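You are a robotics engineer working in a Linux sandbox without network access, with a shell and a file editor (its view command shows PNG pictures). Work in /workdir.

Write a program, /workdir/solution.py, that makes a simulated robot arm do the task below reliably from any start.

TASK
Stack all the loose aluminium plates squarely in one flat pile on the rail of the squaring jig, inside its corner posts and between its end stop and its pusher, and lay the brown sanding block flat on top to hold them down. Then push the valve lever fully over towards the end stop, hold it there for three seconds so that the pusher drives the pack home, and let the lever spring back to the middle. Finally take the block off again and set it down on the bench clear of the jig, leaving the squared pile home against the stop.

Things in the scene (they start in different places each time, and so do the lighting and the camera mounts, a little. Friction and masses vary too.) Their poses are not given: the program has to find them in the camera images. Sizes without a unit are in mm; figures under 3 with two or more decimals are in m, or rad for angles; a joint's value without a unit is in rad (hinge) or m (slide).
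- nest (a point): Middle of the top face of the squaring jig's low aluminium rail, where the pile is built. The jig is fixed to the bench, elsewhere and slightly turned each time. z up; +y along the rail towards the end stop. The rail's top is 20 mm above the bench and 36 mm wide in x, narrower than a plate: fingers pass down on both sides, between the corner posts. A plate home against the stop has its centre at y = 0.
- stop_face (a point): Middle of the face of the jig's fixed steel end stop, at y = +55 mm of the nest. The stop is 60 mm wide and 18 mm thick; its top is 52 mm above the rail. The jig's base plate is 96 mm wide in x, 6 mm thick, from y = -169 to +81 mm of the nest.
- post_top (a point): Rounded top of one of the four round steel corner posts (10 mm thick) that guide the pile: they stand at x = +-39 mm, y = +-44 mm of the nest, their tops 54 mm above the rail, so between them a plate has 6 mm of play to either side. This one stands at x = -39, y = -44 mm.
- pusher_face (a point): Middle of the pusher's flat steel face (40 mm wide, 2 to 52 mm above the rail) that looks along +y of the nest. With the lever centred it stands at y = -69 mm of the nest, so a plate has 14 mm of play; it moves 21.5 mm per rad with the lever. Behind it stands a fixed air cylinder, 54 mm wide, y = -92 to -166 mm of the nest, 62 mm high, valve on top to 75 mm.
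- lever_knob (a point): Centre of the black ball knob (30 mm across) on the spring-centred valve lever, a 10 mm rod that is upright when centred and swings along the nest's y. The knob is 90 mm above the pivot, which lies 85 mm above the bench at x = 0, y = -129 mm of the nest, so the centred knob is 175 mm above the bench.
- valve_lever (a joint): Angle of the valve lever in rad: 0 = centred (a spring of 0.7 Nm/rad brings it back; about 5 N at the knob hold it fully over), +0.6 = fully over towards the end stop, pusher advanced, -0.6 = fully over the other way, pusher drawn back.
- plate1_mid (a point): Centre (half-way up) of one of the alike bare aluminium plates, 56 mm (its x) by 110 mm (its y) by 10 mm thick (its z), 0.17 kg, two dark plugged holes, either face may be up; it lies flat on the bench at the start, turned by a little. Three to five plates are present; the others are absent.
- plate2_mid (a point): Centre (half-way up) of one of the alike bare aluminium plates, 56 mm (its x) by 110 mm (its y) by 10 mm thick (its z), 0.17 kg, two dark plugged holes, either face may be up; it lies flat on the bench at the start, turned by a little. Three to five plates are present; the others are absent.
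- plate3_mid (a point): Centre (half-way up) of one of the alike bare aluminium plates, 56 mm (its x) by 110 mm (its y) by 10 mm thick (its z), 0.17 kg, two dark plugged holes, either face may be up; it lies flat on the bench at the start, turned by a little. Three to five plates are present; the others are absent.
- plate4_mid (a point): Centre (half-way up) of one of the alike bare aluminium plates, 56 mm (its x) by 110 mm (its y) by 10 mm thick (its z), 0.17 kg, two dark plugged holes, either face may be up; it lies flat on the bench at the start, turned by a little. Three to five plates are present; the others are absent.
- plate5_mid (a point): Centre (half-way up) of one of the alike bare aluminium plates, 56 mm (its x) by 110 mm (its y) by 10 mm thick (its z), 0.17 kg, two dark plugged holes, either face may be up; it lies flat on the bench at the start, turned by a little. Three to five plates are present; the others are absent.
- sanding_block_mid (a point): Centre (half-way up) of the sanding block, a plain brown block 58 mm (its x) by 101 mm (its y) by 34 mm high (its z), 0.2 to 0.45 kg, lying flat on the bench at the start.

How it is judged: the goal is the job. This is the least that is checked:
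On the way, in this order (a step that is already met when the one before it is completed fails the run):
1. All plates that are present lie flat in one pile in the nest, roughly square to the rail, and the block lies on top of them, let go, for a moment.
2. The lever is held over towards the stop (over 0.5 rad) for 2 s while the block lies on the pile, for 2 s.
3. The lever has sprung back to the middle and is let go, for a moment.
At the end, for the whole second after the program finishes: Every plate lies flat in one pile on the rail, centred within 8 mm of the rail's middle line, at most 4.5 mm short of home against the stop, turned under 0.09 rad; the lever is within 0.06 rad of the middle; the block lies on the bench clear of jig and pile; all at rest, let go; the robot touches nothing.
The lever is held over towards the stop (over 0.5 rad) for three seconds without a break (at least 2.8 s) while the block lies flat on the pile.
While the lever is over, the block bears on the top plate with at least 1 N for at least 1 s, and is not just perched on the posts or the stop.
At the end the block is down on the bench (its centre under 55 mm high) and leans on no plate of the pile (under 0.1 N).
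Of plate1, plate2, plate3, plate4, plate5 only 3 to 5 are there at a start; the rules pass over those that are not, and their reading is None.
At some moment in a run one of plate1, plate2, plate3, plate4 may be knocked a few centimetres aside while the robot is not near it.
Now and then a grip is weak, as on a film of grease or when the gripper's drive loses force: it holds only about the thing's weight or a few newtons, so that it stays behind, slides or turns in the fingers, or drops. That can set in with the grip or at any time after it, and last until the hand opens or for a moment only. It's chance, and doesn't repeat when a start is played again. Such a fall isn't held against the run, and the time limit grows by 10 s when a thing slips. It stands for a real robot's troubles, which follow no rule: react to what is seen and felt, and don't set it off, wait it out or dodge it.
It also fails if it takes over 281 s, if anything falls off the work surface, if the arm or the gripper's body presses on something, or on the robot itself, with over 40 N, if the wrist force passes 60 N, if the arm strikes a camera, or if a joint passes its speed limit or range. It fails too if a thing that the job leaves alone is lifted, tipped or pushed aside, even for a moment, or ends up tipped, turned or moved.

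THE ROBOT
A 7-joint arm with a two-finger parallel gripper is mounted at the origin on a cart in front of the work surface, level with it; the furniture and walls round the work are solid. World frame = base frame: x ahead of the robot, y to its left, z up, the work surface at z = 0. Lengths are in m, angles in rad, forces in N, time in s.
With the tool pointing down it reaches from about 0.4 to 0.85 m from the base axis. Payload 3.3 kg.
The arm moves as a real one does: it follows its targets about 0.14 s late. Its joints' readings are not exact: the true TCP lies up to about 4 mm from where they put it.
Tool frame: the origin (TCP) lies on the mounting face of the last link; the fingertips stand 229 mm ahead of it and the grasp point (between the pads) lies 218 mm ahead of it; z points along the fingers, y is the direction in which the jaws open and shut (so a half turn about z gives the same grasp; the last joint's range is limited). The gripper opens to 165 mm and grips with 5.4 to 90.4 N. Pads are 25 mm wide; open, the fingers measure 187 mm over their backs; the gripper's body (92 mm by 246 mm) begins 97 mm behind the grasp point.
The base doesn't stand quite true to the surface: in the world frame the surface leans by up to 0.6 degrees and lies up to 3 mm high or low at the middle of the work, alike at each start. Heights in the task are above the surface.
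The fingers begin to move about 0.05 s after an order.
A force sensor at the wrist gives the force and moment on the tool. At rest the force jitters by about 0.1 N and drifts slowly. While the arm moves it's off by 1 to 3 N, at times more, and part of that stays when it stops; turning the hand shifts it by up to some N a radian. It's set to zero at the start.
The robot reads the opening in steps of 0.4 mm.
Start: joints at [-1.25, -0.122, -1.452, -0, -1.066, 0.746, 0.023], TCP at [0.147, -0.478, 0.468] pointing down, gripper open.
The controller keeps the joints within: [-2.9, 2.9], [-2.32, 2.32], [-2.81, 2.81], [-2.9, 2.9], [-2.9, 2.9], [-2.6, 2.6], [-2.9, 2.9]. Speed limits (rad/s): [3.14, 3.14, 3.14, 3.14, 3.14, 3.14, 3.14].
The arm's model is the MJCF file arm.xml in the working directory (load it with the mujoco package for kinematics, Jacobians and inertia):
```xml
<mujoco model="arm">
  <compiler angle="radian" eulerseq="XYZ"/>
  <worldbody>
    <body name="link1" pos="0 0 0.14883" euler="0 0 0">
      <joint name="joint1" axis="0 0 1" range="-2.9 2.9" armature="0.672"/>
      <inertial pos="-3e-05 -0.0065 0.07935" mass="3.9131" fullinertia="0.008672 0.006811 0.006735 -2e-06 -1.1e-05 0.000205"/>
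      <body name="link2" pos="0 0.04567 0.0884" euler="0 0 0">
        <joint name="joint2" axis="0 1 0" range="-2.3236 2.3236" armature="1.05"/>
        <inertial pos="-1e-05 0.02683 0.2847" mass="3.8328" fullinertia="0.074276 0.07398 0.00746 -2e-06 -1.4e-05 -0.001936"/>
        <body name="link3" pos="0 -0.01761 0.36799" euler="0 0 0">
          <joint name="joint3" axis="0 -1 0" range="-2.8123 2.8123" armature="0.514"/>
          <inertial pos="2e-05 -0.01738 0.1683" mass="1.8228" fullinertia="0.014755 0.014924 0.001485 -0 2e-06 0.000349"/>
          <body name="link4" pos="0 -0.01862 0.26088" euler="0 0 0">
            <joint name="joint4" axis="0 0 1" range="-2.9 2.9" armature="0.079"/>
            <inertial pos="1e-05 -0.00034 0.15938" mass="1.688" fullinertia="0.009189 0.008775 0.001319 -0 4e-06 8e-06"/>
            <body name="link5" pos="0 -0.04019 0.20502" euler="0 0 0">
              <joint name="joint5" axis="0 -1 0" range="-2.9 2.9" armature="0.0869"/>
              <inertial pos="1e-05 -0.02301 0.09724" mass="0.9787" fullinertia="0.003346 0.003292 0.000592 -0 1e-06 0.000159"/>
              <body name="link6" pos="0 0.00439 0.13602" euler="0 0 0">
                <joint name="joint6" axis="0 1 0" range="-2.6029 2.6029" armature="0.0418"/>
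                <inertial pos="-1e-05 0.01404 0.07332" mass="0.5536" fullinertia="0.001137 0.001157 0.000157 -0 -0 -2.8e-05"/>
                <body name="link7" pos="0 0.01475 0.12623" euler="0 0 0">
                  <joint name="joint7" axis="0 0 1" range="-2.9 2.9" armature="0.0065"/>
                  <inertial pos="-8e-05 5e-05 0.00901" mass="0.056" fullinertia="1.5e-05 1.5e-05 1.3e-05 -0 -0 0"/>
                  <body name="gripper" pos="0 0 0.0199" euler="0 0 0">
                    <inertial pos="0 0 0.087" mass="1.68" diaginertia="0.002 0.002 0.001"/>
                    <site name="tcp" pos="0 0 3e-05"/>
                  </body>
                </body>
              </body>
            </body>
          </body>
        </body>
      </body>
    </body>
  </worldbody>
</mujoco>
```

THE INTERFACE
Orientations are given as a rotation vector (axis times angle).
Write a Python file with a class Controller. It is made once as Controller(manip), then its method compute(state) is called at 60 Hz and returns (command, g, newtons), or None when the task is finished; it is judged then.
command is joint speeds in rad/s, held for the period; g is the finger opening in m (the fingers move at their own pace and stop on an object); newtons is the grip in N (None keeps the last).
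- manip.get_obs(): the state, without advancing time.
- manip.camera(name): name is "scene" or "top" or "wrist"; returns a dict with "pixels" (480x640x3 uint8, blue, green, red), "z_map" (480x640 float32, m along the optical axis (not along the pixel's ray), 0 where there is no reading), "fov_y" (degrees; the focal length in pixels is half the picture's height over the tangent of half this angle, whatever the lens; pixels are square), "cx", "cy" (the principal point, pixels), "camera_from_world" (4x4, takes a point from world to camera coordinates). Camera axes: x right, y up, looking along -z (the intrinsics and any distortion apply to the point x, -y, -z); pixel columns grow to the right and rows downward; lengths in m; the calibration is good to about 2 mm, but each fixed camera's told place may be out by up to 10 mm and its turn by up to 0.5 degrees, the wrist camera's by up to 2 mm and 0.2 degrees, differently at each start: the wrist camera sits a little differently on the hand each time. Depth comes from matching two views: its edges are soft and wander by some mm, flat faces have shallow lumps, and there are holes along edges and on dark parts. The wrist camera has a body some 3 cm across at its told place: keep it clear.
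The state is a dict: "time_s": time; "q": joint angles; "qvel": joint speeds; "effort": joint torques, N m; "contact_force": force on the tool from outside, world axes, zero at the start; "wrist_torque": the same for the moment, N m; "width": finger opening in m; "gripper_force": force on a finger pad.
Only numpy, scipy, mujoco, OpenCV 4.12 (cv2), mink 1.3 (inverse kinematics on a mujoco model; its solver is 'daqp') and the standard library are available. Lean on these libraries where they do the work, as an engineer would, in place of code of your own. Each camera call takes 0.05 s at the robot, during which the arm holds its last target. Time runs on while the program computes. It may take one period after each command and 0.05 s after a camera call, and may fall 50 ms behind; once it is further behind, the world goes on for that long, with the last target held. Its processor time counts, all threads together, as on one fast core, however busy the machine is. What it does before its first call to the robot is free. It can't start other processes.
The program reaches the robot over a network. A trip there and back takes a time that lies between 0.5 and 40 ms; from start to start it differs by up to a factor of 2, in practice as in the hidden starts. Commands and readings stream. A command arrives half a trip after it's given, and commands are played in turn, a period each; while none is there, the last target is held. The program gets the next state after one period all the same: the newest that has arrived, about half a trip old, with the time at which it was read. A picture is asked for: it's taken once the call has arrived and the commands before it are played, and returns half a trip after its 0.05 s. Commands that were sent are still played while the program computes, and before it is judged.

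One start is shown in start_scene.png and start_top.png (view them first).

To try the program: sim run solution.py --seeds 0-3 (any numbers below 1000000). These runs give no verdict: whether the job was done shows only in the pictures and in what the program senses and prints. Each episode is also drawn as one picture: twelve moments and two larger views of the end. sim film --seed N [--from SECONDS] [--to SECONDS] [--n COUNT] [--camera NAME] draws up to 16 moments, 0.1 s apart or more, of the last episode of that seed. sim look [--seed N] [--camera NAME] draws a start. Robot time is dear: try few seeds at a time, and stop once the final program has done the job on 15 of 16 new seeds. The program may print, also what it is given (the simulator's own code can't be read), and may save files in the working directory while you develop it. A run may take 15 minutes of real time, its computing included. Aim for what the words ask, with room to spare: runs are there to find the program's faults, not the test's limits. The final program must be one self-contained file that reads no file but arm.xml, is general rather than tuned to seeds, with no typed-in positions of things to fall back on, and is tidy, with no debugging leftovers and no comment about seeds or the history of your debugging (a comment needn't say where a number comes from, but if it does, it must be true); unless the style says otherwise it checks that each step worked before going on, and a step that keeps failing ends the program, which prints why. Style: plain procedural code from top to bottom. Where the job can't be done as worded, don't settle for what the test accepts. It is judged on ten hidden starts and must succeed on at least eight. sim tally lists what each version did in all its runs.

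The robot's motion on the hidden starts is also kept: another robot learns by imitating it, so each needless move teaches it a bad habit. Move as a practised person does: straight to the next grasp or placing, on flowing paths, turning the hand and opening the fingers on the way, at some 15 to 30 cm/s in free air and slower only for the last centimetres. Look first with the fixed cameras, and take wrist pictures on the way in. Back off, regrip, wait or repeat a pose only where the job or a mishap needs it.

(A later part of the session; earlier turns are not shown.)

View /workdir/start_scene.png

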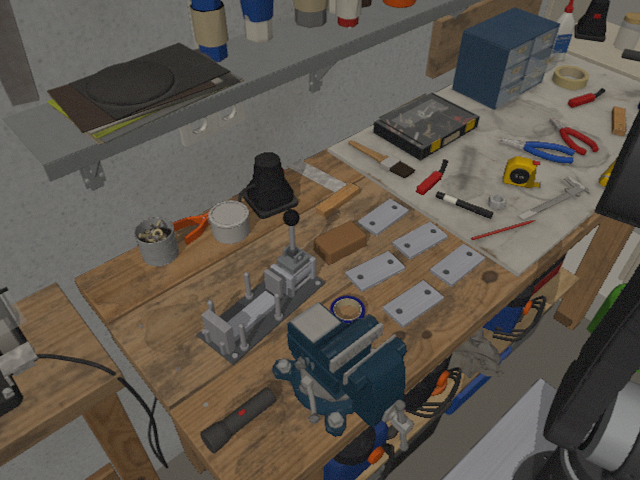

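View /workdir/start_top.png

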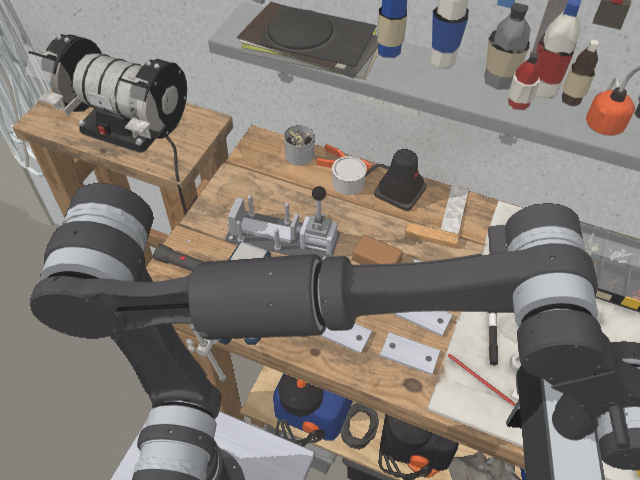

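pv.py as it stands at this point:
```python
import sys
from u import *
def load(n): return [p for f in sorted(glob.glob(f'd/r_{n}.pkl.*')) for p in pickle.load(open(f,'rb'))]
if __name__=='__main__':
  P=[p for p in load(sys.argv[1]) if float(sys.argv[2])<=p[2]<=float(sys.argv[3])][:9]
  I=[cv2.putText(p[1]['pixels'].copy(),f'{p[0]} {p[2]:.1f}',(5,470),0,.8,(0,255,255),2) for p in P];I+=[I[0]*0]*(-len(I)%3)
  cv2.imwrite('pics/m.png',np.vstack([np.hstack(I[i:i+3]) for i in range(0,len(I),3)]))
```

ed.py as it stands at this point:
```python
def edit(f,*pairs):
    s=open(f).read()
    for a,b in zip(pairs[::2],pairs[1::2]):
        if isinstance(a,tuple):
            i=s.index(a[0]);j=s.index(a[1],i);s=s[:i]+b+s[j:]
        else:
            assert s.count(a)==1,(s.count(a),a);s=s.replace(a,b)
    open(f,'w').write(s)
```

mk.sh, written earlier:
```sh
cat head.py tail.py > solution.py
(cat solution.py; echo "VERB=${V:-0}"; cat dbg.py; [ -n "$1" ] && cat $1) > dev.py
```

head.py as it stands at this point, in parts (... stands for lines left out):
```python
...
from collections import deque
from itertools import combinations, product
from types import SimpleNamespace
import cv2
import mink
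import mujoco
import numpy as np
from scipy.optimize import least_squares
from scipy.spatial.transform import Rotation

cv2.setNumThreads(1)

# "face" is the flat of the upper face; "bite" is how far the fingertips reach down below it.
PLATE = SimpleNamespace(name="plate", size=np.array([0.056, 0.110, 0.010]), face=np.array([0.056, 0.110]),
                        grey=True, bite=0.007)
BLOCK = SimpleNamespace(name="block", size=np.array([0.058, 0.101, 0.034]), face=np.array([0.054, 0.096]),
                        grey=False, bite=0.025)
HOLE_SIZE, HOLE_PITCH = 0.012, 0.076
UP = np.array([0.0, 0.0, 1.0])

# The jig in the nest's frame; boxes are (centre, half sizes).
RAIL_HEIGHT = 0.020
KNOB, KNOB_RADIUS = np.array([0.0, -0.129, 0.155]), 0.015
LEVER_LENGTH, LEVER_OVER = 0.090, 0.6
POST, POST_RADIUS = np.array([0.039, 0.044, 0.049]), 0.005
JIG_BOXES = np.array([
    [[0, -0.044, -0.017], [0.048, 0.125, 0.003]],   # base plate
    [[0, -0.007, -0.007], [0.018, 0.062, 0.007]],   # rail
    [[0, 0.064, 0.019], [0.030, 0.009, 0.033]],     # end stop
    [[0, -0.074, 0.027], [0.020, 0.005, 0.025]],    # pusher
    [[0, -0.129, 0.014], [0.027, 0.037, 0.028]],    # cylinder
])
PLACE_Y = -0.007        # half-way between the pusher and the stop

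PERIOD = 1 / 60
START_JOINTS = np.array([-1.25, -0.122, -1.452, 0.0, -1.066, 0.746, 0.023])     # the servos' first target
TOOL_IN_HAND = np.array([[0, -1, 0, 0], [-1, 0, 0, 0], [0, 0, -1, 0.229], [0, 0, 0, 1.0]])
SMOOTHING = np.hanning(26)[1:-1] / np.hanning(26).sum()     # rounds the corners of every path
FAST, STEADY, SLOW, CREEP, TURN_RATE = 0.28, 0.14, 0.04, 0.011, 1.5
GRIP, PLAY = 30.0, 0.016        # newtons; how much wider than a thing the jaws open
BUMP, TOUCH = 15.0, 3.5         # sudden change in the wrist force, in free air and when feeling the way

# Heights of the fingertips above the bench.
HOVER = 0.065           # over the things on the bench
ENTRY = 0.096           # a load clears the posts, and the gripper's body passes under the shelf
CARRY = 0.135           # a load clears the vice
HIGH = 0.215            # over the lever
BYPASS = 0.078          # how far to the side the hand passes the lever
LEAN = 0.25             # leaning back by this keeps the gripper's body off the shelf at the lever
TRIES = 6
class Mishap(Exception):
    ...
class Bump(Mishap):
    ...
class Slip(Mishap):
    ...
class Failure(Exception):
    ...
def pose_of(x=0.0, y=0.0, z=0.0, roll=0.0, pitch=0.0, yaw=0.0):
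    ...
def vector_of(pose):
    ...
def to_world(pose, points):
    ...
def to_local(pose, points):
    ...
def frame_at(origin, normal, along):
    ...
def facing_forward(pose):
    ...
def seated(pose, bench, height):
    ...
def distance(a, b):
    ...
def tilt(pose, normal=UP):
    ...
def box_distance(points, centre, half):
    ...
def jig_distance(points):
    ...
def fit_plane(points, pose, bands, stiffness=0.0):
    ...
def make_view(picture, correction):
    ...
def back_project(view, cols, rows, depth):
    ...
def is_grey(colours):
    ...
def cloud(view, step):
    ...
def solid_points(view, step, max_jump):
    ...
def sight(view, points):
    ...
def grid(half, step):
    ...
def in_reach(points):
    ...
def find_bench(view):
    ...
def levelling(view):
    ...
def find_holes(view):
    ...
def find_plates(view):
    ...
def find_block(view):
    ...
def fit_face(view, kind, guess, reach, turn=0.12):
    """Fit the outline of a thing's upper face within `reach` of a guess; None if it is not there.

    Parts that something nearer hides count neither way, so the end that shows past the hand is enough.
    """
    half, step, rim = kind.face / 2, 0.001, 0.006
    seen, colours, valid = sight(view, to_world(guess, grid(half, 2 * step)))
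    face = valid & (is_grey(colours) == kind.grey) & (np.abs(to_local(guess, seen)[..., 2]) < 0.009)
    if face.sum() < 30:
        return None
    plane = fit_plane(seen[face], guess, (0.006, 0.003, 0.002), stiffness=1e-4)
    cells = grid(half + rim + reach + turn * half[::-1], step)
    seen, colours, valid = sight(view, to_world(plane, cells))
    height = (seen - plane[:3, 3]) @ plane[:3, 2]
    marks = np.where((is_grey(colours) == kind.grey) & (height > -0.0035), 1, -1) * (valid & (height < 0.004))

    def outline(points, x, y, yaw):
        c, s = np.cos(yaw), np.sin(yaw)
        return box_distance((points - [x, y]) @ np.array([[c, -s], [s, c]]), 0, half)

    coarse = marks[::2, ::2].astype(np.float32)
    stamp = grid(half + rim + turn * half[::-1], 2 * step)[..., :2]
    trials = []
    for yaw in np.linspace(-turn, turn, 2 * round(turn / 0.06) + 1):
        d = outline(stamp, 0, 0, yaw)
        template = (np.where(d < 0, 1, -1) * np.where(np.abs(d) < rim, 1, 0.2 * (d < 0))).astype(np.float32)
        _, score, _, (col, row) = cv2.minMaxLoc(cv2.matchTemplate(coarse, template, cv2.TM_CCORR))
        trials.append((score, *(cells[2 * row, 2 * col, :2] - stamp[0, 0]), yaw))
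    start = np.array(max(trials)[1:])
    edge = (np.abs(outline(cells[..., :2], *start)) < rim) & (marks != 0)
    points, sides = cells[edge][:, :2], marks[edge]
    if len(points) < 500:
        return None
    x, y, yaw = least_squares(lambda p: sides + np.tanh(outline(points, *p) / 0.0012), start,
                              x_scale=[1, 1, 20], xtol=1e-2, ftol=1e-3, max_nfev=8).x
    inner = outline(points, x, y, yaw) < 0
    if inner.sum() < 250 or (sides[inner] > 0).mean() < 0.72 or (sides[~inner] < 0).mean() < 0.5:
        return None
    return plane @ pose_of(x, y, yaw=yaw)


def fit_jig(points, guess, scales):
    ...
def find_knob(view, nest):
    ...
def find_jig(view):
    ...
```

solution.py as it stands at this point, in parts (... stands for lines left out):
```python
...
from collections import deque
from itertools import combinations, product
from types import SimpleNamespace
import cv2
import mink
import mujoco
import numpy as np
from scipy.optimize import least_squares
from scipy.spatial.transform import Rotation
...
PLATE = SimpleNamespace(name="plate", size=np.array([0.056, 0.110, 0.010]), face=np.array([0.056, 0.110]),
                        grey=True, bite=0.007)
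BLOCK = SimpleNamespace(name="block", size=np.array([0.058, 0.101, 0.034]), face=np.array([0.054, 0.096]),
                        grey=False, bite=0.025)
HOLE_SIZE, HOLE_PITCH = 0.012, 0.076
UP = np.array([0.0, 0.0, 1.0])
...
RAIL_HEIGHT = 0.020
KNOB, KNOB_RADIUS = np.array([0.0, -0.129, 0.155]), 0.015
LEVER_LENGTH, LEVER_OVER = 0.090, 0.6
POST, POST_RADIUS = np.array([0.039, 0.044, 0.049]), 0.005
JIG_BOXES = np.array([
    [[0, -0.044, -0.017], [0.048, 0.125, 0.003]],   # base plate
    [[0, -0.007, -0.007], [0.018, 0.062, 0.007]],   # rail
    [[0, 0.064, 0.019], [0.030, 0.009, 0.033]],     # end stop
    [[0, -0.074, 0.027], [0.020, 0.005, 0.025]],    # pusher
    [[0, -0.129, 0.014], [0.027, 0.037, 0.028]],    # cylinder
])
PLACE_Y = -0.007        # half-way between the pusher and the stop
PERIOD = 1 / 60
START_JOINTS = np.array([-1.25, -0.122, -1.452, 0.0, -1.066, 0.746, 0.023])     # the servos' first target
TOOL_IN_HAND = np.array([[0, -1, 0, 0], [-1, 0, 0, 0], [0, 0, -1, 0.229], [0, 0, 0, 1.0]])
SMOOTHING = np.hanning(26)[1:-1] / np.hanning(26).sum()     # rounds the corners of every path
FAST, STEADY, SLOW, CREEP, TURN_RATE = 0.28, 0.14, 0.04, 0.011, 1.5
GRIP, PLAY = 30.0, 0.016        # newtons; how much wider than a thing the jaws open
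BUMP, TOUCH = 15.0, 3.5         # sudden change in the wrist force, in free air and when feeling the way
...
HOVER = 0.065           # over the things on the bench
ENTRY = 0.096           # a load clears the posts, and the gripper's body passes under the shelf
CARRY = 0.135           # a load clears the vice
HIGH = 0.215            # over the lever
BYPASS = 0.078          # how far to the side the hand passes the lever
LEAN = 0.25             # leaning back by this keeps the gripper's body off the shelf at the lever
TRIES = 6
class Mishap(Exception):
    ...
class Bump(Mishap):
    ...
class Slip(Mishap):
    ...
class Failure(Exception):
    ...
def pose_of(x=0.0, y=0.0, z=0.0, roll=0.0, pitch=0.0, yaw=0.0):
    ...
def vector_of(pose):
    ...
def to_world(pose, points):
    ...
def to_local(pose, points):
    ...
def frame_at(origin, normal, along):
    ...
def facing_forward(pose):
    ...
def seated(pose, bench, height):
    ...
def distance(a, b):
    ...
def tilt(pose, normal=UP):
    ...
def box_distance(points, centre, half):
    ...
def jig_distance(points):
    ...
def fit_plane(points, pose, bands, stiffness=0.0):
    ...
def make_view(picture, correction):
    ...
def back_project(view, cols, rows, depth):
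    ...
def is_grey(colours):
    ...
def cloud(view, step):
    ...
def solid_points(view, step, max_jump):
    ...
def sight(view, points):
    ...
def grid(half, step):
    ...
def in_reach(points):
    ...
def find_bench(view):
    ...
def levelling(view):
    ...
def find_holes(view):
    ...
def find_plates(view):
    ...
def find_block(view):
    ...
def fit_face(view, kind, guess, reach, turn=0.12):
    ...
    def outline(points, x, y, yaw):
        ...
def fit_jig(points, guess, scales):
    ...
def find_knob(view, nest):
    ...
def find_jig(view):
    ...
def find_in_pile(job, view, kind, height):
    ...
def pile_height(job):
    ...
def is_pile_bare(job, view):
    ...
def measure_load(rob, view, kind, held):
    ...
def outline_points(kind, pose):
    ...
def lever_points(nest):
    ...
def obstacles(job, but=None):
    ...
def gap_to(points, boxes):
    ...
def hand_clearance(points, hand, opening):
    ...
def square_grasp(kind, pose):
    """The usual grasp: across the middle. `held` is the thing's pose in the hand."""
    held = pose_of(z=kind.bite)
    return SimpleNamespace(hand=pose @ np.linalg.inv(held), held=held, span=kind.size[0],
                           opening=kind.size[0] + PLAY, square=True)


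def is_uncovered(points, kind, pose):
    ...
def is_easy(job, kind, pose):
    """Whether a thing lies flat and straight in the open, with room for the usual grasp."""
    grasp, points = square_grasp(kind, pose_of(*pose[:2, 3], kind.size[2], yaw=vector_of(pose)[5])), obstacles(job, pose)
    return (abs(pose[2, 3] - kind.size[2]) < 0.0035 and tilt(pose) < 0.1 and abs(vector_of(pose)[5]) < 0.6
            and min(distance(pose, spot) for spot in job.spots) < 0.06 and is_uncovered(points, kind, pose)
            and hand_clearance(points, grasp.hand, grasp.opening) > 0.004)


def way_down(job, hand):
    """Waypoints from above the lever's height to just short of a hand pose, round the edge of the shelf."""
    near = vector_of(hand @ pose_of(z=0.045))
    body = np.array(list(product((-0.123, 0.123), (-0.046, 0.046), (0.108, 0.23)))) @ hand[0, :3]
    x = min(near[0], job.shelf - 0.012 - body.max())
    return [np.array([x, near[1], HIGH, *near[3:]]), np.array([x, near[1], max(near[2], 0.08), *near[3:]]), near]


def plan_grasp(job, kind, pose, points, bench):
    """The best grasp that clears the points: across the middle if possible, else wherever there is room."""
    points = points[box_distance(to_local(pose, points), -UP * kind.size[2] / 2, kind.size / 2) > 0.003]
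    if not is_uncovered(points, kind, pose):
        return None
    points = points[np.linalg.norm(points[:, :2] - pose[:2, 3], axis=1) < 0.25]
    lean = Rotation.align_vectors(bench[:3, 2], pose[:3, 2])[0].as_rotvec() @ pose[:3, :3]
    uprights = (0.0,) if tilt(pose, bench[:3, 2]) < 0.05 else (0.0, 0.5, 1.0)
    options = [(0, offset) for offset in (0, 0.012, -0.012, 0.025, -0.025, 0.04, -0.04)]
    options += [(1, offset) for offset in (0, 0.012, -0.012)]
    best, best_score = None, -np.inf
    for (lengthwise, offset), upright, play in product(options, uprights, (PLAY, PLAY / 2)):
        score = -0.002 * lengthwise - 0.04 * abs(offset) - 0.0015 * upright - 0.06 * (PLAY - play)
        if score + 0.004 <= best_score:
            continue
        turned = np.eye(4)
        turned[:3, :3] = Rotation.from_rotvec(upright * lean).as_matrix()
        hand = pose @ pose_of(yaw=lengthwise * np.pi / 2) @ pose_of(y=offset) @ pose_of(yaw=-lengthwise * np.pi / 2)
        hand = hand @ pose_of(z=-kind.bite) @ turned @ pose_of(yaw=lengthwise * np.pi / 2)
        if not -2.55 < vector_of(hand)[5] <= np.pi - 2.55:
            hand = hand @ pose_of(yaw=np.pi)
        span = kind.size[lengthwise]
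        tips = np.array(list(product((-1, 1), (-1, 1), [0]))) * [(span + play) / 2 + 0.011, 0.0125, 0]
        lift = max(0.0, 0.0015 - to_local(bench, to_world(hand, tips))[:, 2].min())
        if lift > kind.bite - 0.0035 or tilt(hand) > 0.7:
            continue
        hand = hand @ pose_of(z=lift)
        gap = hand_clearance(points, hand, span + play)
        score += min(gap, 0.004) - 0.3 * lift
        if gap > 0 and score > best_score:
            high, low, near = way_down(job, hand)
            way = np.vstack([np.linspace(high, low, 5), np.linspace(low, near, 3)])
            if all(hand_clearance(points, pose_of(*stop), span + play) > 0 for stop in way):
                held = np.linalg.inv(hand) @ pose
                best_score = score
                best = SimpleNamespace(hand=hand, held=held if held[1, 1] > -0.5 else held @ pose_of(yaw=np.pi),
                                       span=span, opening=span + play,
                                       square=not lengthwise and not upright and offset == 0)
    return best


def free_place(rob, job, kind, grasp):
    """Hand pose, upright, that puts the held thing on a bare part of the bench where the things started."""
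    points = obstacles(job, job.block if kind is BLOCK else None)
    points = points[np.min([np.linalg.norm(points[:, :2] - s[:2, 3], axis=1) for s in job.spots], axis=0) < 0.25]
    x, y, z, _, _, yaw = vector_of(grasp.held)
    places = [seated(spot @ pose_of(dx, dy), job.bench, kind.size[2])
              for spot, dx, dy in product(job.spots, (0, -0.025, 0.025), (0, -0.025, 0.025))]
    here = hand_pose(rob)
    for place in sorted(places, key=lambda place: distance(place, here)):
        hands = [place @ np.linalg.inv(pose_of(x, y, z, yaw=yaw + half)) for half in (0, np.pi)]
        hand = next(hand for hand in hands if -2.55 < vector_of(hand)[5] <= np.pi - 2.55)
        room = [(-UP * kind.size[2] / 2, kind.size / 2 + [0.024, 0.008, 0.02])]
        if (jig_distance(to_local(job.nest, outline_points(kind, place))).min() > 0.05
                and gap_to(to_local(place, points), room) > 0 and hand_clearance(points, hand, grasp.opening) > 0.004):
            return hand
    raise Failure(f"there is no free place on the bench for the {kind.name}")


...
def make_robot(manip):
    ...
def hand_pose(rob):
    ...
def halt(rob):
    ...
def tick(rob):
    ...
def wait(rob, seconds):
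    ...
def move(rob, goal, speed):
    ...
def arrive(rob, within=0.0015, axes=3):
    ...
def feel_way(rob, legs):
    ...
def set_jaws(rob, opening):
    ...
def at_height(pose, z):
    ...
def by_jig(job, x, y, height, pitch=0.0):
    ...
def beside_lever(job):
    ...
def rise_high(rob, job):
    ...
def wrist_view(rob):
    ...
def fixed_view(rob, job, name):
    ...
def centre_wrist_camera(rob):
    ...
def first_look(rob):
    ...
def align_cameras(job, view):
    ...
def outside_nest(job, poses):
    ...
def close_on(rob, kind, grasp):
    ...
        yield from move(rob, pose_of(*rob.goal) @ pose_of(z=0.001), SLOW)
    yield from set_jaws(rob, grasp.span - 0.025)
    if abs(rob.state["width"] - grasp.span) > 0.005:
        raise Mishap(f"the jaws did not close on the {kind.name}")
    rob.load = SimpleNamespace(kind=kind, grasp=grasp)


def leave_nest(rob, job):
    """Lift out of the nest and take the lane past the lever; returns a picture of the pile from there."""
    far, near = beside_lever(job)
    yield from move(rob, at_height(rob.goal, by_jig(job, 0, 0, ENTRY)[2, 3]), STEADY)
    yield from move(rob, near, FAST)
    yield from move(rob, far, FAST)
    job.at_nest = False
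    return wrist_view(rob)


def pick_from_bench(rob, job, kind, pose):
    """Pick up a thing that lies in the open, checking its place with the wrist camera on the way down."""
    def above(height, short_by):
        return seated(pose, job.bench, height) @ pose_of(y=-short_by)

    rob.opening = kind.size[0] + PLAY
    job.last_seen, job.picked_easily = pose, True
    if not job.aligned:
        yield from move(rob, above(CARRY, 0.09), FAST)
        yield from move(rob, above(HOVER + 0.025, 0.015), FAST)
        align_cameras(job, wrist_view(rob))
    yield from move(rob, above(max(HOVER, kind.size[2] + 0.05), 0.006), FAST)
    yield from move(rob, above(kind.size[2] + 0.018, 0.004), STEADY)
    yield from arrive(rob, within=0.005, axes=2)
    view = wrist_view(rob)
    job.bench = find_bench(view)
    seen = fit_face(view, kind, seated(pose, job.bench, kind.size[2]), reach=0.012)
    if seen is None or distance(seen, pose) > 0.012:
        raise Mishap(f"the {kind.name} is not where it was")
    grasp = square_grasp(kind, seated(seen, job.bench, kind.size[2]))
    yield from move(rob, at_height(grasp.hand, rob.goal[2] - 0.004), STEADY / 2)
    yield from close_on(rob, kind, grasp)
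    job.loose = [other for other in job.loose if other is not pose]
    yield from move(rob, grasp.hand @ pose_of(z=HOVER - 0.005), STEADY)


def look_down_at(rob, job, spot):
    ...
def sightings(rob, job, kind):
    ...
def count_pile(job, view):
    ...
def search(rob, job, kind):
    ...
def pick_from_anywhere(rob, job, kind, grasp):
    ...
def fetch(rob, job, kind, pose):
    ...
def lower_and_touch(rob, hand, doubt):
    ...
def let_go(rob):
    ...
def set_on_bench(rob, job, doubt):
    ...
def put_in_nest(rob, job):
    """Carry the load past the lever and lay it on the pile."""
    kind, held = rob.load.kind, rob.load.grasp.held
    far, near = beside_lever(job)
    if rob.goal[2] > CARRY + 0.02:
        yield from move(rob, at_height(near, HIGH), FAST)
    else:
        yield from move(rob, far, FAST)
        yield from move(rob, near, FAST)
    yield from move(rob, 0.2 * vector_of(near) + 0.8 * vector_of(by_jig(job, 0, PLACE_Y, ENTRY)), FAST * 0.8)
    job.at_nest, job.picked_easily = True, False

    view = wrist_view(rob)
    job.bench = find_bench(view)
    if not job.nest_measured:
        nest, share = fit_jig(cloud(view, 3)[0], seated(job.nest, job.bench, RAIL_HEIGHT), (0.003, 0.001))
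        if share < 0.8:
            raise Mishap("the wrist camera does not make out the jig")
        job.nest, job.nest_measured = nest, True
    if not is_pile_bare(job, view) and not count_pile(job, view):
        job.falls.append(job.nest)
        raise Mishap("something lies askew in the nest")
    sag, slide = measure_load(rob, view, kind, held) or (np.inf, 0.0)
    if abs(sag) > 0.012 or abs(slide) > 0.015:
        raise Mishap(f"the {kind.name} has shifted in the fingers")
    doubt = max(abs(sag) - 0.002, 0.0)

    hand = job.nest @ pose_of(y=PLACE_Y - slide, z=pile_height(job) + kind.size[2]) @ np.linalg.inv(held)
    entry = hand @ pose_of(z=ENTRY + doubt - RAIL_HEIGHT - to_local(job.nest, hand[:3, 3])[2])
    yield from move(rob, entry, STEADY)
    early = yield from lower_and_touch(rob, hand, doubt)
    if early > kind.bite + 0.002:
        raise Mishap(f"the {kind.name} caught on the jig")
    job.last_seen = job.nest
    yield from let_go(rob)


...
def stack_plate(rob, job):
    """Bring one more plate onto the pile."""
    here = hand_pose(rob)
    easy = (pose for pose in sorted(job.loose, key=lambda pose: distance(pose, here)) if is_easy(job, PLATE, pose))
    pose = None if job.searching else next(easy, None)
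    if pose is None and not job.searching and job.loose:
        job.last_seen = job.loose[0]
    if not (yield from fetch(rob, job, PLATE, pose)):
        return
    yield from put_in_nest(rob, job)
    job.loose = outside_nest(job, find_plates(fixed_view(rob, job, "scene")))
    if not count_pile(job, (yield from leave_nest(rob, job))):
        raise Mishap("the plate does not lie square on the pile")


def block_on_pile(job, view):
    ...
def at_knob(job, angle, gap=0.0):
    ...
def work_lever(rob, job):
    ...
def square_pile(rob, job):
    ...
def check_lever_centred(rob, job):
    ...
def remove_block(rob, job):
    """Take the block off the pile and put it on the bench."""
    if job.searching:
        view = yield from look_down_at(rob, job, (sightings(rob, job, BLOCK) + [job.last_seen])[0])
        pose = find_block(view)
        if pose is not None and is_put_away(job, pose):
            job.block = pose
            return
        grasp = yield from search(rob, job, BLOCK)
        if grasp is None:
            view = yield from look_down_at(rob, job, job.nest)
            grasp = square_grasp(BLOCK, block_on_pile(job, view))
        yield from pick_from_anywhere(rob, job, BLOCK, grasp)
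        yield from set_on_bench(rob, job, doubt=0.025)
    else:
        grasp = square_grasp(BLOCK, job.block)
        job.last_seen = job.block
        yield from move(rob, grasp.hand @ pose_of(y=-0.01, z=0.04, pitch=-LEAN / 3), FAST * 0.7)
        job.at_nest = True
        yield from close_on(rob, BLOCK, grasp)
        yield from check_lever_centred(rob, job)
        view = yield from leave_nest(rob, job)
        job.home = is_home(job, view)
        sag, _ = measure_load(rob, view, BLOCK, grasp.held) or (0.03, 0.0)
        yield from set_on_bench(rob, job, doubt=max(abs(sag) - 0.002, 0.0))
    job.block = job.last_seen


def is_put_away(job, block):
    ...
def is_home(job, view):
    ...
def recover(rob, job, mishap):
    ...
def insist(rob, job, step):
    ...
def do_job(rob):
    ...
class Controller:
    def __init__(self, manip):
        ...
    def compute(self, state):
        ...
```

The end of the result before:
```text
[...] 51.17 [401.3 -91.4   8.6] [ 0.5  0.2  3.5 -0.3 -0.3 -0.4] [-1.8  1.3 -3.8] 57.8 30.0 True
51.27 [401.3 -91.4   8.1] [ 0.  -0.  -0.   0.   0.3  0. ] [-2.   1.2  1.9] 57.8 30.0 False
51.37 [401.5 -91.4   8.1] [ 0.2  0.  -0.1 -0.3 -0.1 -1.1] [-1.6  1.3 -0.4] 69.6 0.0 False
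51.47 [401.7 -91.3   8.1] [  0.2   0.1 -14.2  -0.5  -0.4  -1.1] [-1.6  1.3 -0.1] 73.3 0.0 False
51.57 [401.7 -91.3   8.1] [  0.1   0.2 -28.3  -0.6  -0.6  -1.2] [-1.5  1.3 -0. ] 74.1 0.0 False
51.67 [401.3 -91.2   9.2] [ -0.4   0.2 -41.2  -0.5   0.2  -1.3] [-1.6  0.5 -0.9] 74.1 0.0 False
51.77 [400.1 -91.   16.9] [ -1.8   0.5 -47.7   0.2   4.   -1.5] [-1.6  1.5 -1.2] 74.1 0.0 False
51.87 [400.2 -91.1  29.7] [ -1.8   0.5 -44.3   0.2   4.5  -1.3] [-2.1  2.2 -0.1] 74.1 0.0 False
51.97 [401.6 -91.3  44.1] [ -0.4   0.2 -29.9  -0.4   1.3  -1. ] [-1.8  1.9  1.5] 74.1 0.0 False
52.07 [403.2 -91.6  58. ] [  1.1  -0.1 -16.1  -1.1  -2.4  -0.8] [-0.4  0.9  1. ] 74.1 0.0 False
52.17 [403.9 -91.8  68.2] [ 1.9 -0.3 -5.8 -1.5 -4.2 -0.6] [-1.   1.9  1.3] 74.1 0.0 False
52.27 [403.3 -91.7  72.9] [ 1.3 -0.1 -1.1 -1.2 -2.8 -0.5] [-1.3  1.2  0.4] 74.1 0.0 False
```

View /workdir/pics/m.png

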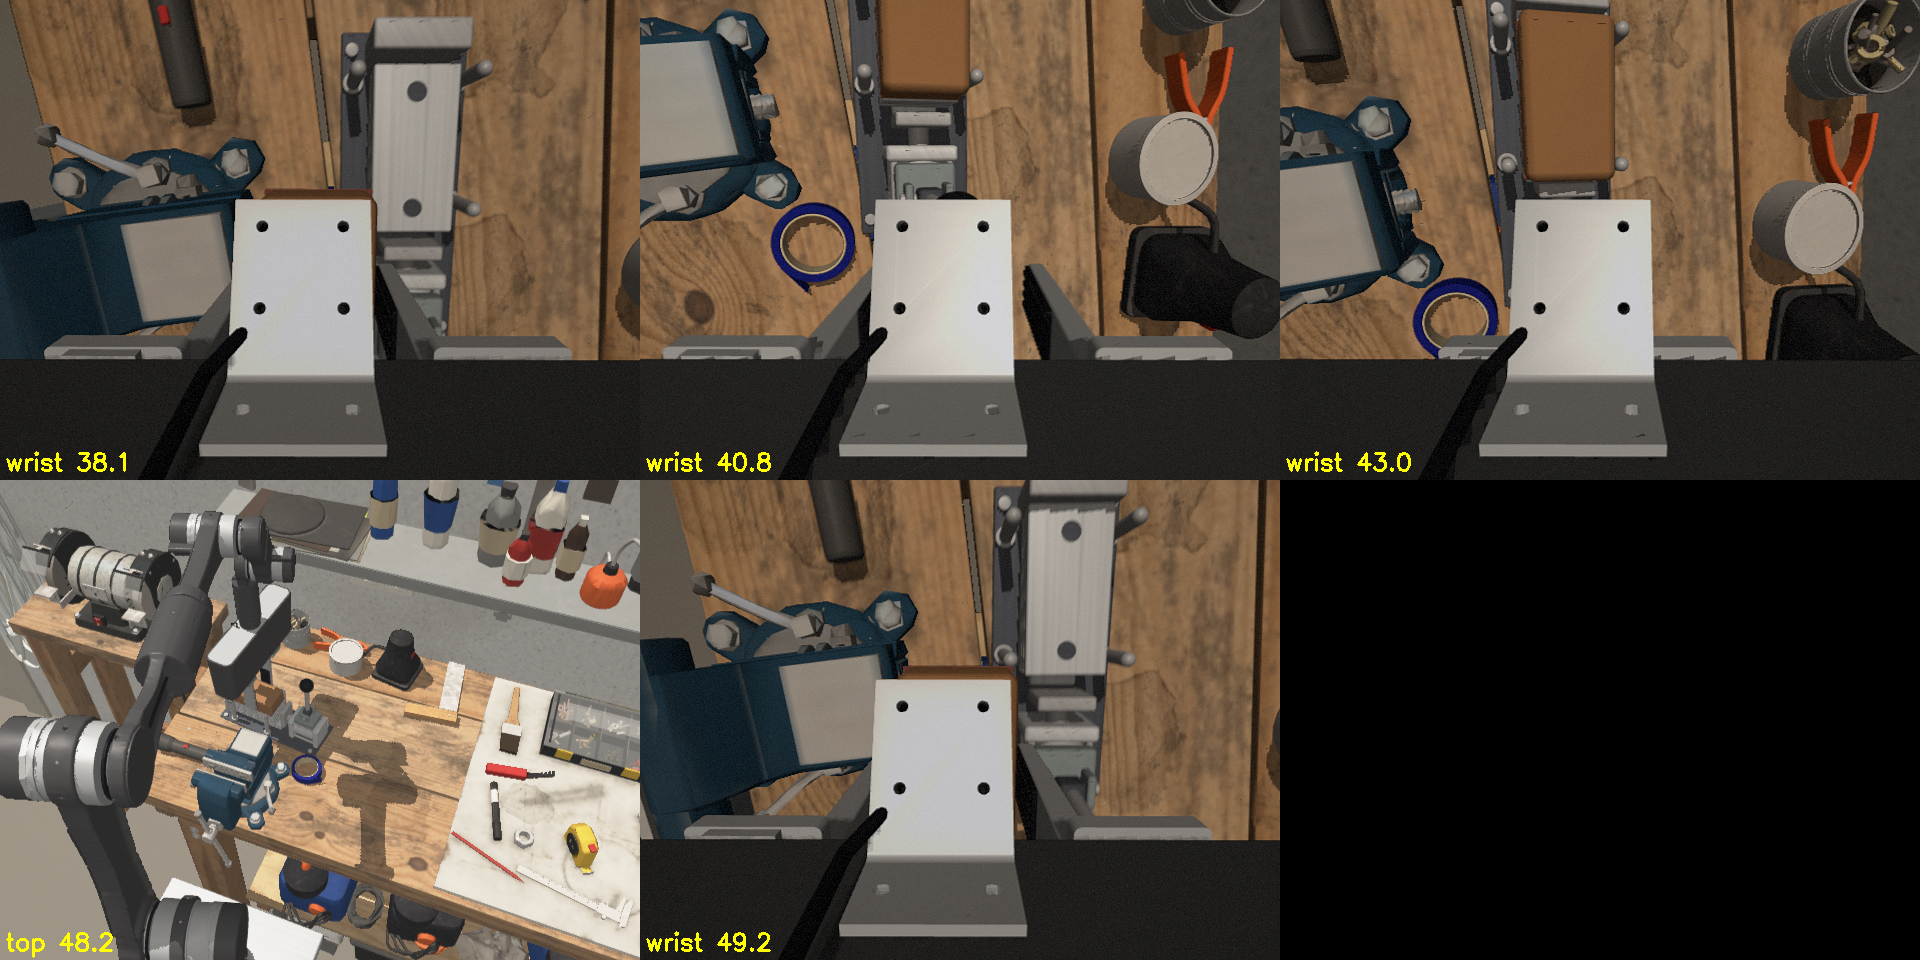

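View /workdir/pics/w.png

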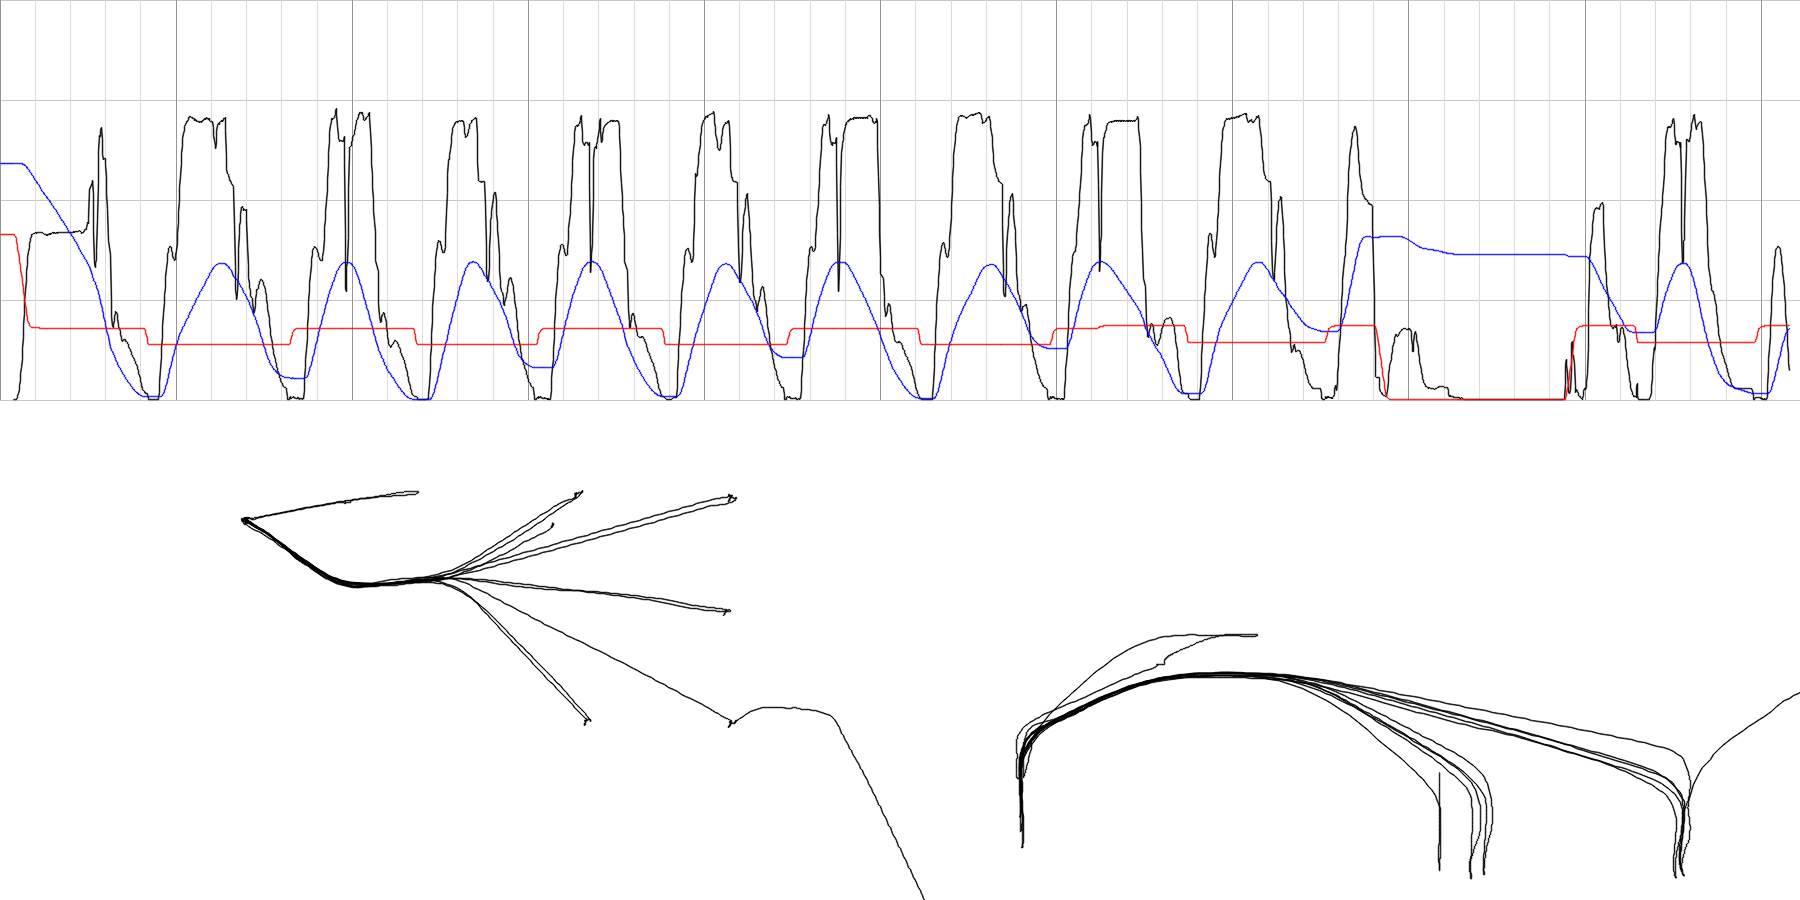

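```bash
cd /workdir; cat > t3.py <<'E'
from pv import *
from solution import *
for n,ts in((179085,(36.0,47.61,29.0-.63)),(183713,(38.08,49.23))):
  P=load(n);log=pickle.load(open(f'd/r_{n}.pkl','rb'))
  hic=P[0][1]['camera_from_world']@fk(log[0][0]['q'])@TOOL_IN_HAND
  for t in ts:
    p=min(P,key=lambda p:abs(p[2]-t));v=make_view(p[1],np.eye(4));top=v.pose@hic@pose_of(z=.025)
    print(n,t)
    for y in np.arange(.044,.060,.001):
      s,c,ok=sight(v,to_world(top,grid([.018,0],.0005).reshape(-1,3)+[0,y,0]));l=to_local(top,s[ok])
      print('  ',round(y*1e3),ok.sum(),(np.median(l[:,1:],axis=0)*1e3).round(1) if len(l) else'',np.median(c,axis=0))
E
python t3.py
```

```text
179085 36.0
   44 73 [ 59.2 104.8] [157. 172. 183.]
   45 73 [ 59.6 104.5] [157. 171. 182.]
   46 73 [ 60.1 104.4] [157. 172. 182.]
   47 72 [ 60.5 104.1] [157. 171. 183.]
   48 73 [ 60.9 104. ] [156. 170. 182.]
   49 54 [59.9 92.1] [ 90. 108. 126.]
   50 61 [49.3 -6.2] [44. 61. 83.]
   51 73 [ 48.7 -20.9] [44. 62. 84.]
   52 69 [ 48.5 -34.5] [44. 60. 83.]
   53 65 [  38.6 -148.5] [ 60.  81. 107.]
   54 70 [  39.9 -154.4] [ 61.  82. 107.]
   55 67 [  41.7 -154.4] [ 60.  80. 106.]
   56 67 [  43.6 -154.2] [ 60.  79. 106.]
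   57 66 [  45.4 -154.2] [ 60.  81. 109.]
   58 66 [  47.2 -154.5] [ 60.  81. 106.]
   59 67 [  49.1 -154.6] [ 59.  80. 106.]
179085 47.61
   44 73 [ 59.2 104.7] [153. 167. 177.]
   45 73 [ 59.6 104.5] [153. 167. 178.]
   46 73 [ 60.  104.2] [152. 167. 177.]
   47 72 [ 60.5 104.1] [153. 167. 178.]
   48 73 [ 60.9 103.9] [154. 168. 179.]
   49 67 [59.  84.1] [ 91. 109. 130.]
   50 55 [50.2  1.8] [44. 63. 87.]
   51 73 [50.1 -8.6] [43. 60. 82.]
   52 72 [ 50.2 -17.2] [42. 59. 81.]
   53 67 [ 49.5 -36.2] [43. 57. 80.]
   54 29 [  42.  -131.5] [ 58.  78. 100.]
   55 69 [  41.4 -158.9] [56. 76. 97.]
   56 67 [  43.1 -159.8] [ 57.  79. 103.]
   57 70 [  45.  -159.8] [ 57.  80. 106.]
   58 67 [  46.9 -159.7] [ 57.  79. 105.]
   59 68 [  48.7 -159.7] [ 57.  80. 106.]
179085 28.37
   44 73 [ 59.2 104.7] [156. 171. 181.]
   45 73 [ 59.6 104.5] [156. 171. 182.]
   46 73 [ 60.  104.3] [155. 170. 181.]
   47 72 [ 60.5 104.1] [156. 170. 181.]
   48 73 [ 60.9 103.9] [155. 170. 181.]
   49 41 [59.8 90.9] [127. 141. 150.]
   50 52 [49.  -8.7] [107. 120. 126.]
   51 73 [ 49.  -18.3] [107. 121. 126.]
   52 73 [ 50.1 -18.3] [107. 120. 126.]
   53 73 [ 51.2 -18.3] [107. 120. 127.]
   54 73 [ 52.3 -18.3] [107. 120. 126.]
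   55 73 [ 53.4 -18.5] [106. 119. 125.]
   56 73 [ 54.5 -19.1] [100. 113. 119.]
   57 44 [  49.  -106.3] [ 64.  85. 104.]
   58 65 [  47.3 -153.1] [ 61.  79. 106.]
   59 69 [  49.1 -154.2] [ 60.  79. 105.]
183713 38.08
   44 73 [ 59.1 103.7] [177. 186. 189.]
   45 73 [ 59.5 103.7] [175. 185. 189.]
   46 73 [ 59.9 103.4] [174. 184. 189.]
   47 73 [ 60.1 101.2] [175. 184. 190.]
   48 29 [53.1 41.5] [ 99. 118. 140.]
   49 71 [ 47.8 -10.4] [33. 56. 83.]
   50 72 [ 48.1 -16.9] [31. 50. 75.]
   51 73 [ 48.2 -26.1] [28. 48. 72.]
   52 63 [ 47.7 -42. ] [30. 47. 74.]
   53 62 [  38.5 -149.7] [ 68.  93. 122.]
   54 70 [  39.9 -154.2] [ 70. 101. 135.]
   55 68 [  41.8 -154.1] [ 69. 101. 136.]
   56 68 [  43.6 -154.4] [ 67.  98. 131.]
   57 67 [  45.4 -154.4] [ 68.  97. 129.]
   58 68 [  47.3 -154.1] [ 68.  98. 132.]
   59 66 [  49.1 -154.2] [ 68.  99. 131.]
183713 49.23
   44 73 [ 59.1 103.7] [180. 190. 193.]
   45 73 [ 59.5 103.4] [179. 189. 193.]
   46 73 [ 59.9 103.2] [178. 187. 193.]
   47 72 [ 60.1 101.6] [178. 187. 194.]
   48 25 [53.3 43. ] [104. 127. 152.]
   49 73 [48.7 -2.5] [ 45.  76. 114.]
   50 73 [49.5 -4.5] [40. 66. 97.]
   51 73 [50.2 -7.7] [31. 53. 78.]
   52 73 [ 50.4 -15.9] [30. 51. 75.]
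   53 70 [ 49.3 -38.1] [31. 48. 75.]
   54 37 [  42.6 -125.1] [ 59.  83. 110.]
   55 68 [  41.3 -159. ] [ 71. 102. 138.]
   56 68 [  43.2 -159.4] [ 71. 104. 138.]
   57 69 [  45.1 -159. ] [ 70. 104. 138.]
   58 70 [  46.9 -159.2] [ 71. 102. 137.]
   59 72 [  48.8 -159. ] [ 71. 102. 138.]
```

```bash
cd /workdir; python - <<'E'
from ed import edit
edit('head.py',
('# "face" is','HOLE_SIZE,'),'''# "face" is the outline of the upper face as the cameras see it and "bite" how far the fingertips reach
# below it. A thing is held "ahead" of the fingers by enough for its end to show to the wrist camera.
PLATE = SimpleNamespace(name="plate", size=np.array([0.056, 0.110, 0.010]), face=np.array([0.056, 0.110]),
                        grey=True, bite=0.007, ahead=0.0)
BLOCK = SimpleNamespace(name="block", size=np.array([0.058, 0.101, 0.034]), face=np.array([0.054, 0.099]),
                        grey=False, bite=0.025, ahead=0.005)
''',
'0.011, 1.5','0.011, 1.9','.mean() < 0.72 or','.mean() < 0.68 or')
edit('tail.py',
'held = pose_of(z=kind.bite)','held = pose_of(y=kind.ahead, z=kind.bite)',
'''        hand = pose @ pose_of(yaw=lengthwise * np.pi / 2) @ pose_of(y=offset) @ pose_of(yaw=-lengthwise * np.pi / 2)
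        hand = hand @ pose_of(z=-kind.bite) @ turned @ pose_of(yaw=lengthwise * np.pi / 2)
        if not -2.55 < vector_of(hand)[5] <= np.pi - 2.55:
            hand = hand @ pose_of(yaw=np.pi)
''','''        hand = within_turn(pose @ pose_of(z=-kind.bite) @ turned @ pose_of(yaw=lengthwise * np.pi / 2))
        hand = hand @ pose_of(y=offset - kind.ahead)
''',
'''def way_down''','''def within_turn(hand):
    """The hand pose or its half turn, whichever keeps the last joint well inside its range."""
    return hand if abs(vector_of(hand)[5] + 1.0) <= np.pi / 2 else hand @ pose_of(yaw=np.pi)


def way_down''',
('    x, y, z, _, _, yaw = vector_of(grasp.held)','        room = '),'''    x, y, z, _, _, yaw = vector_of(grasp.held)
    here = hand_pose(rob)
    options = sorted(product(job.spots, (0, -0.025, 0.025), (0, -0.025, 0.025)),
                     key=lambda option: distance(option[0], here) + 8 * np.hypot(*option[1:]))
    for spot, dx, dy in options:
        place = seated(spot @ pose_of(dx, dy), job.bench, kind.size[2])
        hand = within_turn(place @ pose_of(yaw=-yaw)) @ pose_of(-x, -y, -z)
''',
('def leave_nest','def pick_from_bench'),'''def lift_from_nest(rob, job):
    yield from move(rob, at_height(rob.goal, by_jig(job, 0, 0, ENTRY)[2, 3]), STEADY)


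def leave_by_lane(rob, job):
    for stop in beside_lever(job)[::-1]:
        yield from move(rob, stop, FAST)
    job.at_nest = False


''',
'''    if not count_pile(job, (yield from leave_nest(rob, job))):
        raise Mishap("the plate does not lie square on the pile")
''','''    yield from lift_from_nest(rob, job)
    if not count_pile(job, wrist_view(rob)):
        raise Mishap("the plate does not lie square on the pile")
    yield from leave_by_lane(rob, job)
''',
'''        view = yield from leave_nest(rob, job)
''','''        yield from lift_from_nest(rob, job)
        yield from leave_by_lane(rob, job)
        view = wrist_view(rob)
''',
'''            yield from leave_nest(rob, job)
''','''            yield from lift_from_nest(rob, job)
            yield from leave_by_lane(rob, job)
''',
'if abs(sag) > 0.012 or','if abs(sag) > kind.size[2] / 4 + 0.008 or',
'PLACE_Y, ENTRY)), FAST * 0.8)','PLACE_Y, ENTRY)), FAST * 0.7)')
edit('dbg.py',"      [{_C","      [{_C") if 0 else None
E
sh mk.sh; sim run dev.py --seeds 3-10 > o.txt; cat > sm.sh <<'E'
grep -vE "find_knob|fit_jig|picture|^  printed|measure_load \[ ?-?[01]\.[0-9]? +-?[012]\.|touch (-?[01]\.)|find_in_pile \('plate', \[-?[012]\.[0-9], -[5678]\." $1 | sed 's/(forces smoothed.*limit)//'
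E
sh sm.sh o.txt
```

```text
seed 3: ran (53.35 s, 0.31 s of it while the program computed)
  peaks : {'wrist_N': 12.08, 'joint_speed': 0.49}
    found the jig, the block and 4 plates
    4 plates are stacked
    31.4 s: the block is not where it was
      [33.44] find_in_pile ('block', None) (0ms)
      [33.44] plan_grasp ([608.6, -115.6, 30.2, 2.4, 13.9, 86.8], ([0.0, 5.0, 25.0, 0.0, 0.0, 0.0], np.float64(0.07400000000000001), True)) (8ms)
      [38.04] measure_load [2.4 0.1] (0ms)
      [40.78] find_in_pile ('block', [-1.7, -6.9, 74.0, 10.3, -2.7, 0.3]) (14ms)
      [42.93] find_in_pile ('block', [-1.7, -2.0, 73.9, 3.9, -3.8, -6.5]) (16ms)
      [49.11] find_in_pile ('plate', [-1.3, 1.3, 40.0, 2.0, -2.0, -4.7]) (16ms)
    done: the pile is home and the block is on the bench
    log /workdir/d/r_197745.pkl
seed 4: ran (27.92 s, 0.27 s of it while the program computed)
  peaks : {'wrist_N': 5.08, 'joint_speed': 0.43}
    found the jig, the block and 4 plates
      [24.00] find_in_pile ('plate', None) (12ms)
      [24.73] find_in_pile ('plate', None) (12ms)
      [25.73] find_in_pile ('plate', None) (12ms)
      [26.46] find_in_pile ('plate', None) (16ms)
    giving up: the plate is nowhere to be seen
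    log /workdir/d/r_190203.pkl
seed 5: ran (50.36 s, 0.25 s of it while the program computed)
  peaks : {'wrist_N': 11.19, 'joint_speed': 0.49}
    found the jig, the block and 3 plates
      [14.65] touch 3.6
      [15.32] find_in_pile ('plate', None) (12ms)
    15.3 s: the plate does not lie square on the pile
      [21.70] measure_load [-2.3 -0.5] (0ms)
      [23.71] find_in_pile ('plate', None) (12ms)
    23.7 s: the plate does not lie square on the pile
    3 plates are stacked
    27.4 s: the block is not where it was
      [29.41] find_in_pile ('block', None) (0ms)
      [29.41] plan_grasp ([606.8, -254.3, 28.7, 3.0, 13.0, 128.6], ([0.0, 5.0, 25.0, 0.0, 0.0, 0.0], np.float64(0.07400000000000001), True)) (12ms)
      [34.53] measure_load [5.7 1.1] (4ms)
      [37.66] find_in_pile ('block', [-0.8, -7.8, 64.0, 5.8, -2.6, 3.2]) (12ms)
      [39.58] find_in_pile ('block', [-1.1, -2.0, 64.0, 2.7, -5.2, -4.8]) (12ms)
      [45.86] find_in_pile ('plate', [-0.8, 0.7, 30.1, 1.0, -2.0, -15.8]) (12ms)
      [45.86] measure_load [4.8 1.1] (4ms)
    done: the pile is home and the block is on the bench
    log /workdir/d/r_187125.pkl
seed 6: ran (57.57 s, 0.33 s of it while the program computed)
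  peaks : {'wrist_N': 11.78, 'joint_speed': 0.48}
    found the jig, the block and 5 plates
      [14.92] touch -2.6
    5 plates are stacked
      [42.23] measure_load [2.5 0. ] (4ms)
      [44.83] find_in_pile ('block', [-1.4, -6.8, 83.8, 4.7, -3.4, -5.8]) (16ms)
      [46.98] find_in_pile ('block', [-1.9, -0.5, 83.8, 2.7, -4.2, 7.1]) (16ms)
      [53.13] find_in_pile ('plate', [-1.3, 1.8, 50.0, -0.1, -1.2, 1.6]) (16ms)
      [53.13] measure_load [ 2.5 -1.3] (4ms)
    done: the pile is home and the block is on the bench
    log /workdir/d/r_216798.pkl
seed 7: ran (45.17 s, 0.28 s of it while the program computed)
  peaks : {'wrist_N': 11.19, 'joint_speed': 0.49}
    found the jig, the block and 3 plates
    3 plates are stacked
      [29.42] measure_load [ 3. -0.] (0ms)
      [32.29] find_in_pile ('block', [-3.0, -7.8, 63.6, 4.1, -0.9, -11.8]) (16ms)
      [34.36] find_in_pile ('block', [-2.8, -2.0, 63.7, 1.3, -1.1, -8.3]) (12ms)
      [40.65] find_in_pile ('plate', [-2.3, 0.9, 30.0, -0.1, -1.6, -1.9]) (12ms)
    done: the pile is home and the block is on the bench
    log /workdir/d/r_190030.pkl
seed 8: ran (71.3 s, 0.28 s of it while the program computed)
  peaks : {'wrist_N': 10.47, 'joint_speed': 0.49}
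    found the jig, the block and 5 plates
    17.2 s: the plate is not where it was
      [19.30] find_in_pile ('plate', None) (0ms)
      [20.44] find_in_pile ('plate', None) (0ms)
      [20.44] plan_grasp ([505.1, -258.2, 8.3, 1.5, 14.2, 63.7], ([0.0, 0.0, 7.0, -0.0, 0.0, 0.0], np.float64(0.07200000000000001), True)) (16ms)
      [37.27] find_in_pile ('plate', None) (16ms)
      [38.69] find_in_pile ('plate', None) (4ms)
      [38.69] plan_grasp ([405.2, -47.5, 9.9, -0.6, 13.0, -120.3], ([0.0, -0.0, 7.0, -0.0, 0.0, 0.0], np.float64(0.07200000000000001), True)) (8ms)
    5 plates are stacked
    49.6 s: the block slipped out of the fingers
      [51.52] find_in_pile ('block', None) (0ms)
      [51.52] plan_grasp ([607.0, -117.4, 30.4, 1.5, 9.2, -88.7], ([0.0, 5.0, 25.0, -0.0, 0.0, 0.0], np.float64(0.07400000000000001), True)) (12ms)
      [56.16] measure_load [ 6.3 -0.7] (0ms)
      [57.35] touch 3.8
      [58.78] find_in_pile ('block', [-0.8, -6.5, 83.8, 8.3, -1.9, -2.0]) (12ms)
      [60.88] find_in_pile ('block', [-0.9, -0.1, 83.8, 2.1, -1.9, -7.1]) (16ms)
      [67.02] find_in_pile ('plate', [-0.8, 3.1, 50.0, -0.2, -2.6, 2.1]) (16ms)
    done: the pile is home and the block is on the bench
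    log /workdir/d/r_182922.pkl
seed 9: ran (49.76 s, 0.22 s of it while the program computed)
  peaks : {'wrist_N': 11.88, 'joint_speed': 0.49}
    found the jig, the block and 4 plates
    4 plates are stacked
      [34.62] measure_load [ 2.8 -0.3] (0ms)
      [37.33] find_in_pile ('block', [-1.8, -6.4, 74.2, 6.9, -4.5, 9.7]) (12ms)
      [39.46] find_in_pile ('block', [-1.6, -1.6, 74.1, 3.3, -4.4, -5.2]) (16ms)
      [45.63] find_in_pile ('plate', [-1.0, 1.0, 40.3, 0.8, -0.5, 2.8]) (12ms)
      [45.63] measure_load [2.2 0.1] (0ms)
    done: the pile is home and the block is on the bench
    log /workdir/d/r_195716.pkl
seed 10: ran (49.1 s, 0.25 s of it while the program computed)
  peaks : {'wrist_N': 10.58, 'joint_speed': 0.49}
    found the jig, the block and 4 plates
    4 plates are stacked
      [36.65] find_in_pile ('block', [-1.2, -6.1, 74.2, 7.1, 1.8, 0.5]) (12ms)
      [38.78] find_in_pile ('block', [-1.2, -1.1, 74.2, 2.8, -3.1, -4.2]) (12ms)
      [44.94] find_in_pile ('plate', [-1.2, 1.6, 40.1, -0.7, -2.1, 3.4]) (16ms)
    done: the pile is home and the block is on the bench
    log /workdir/d/r_187255.pkl
8 run
```

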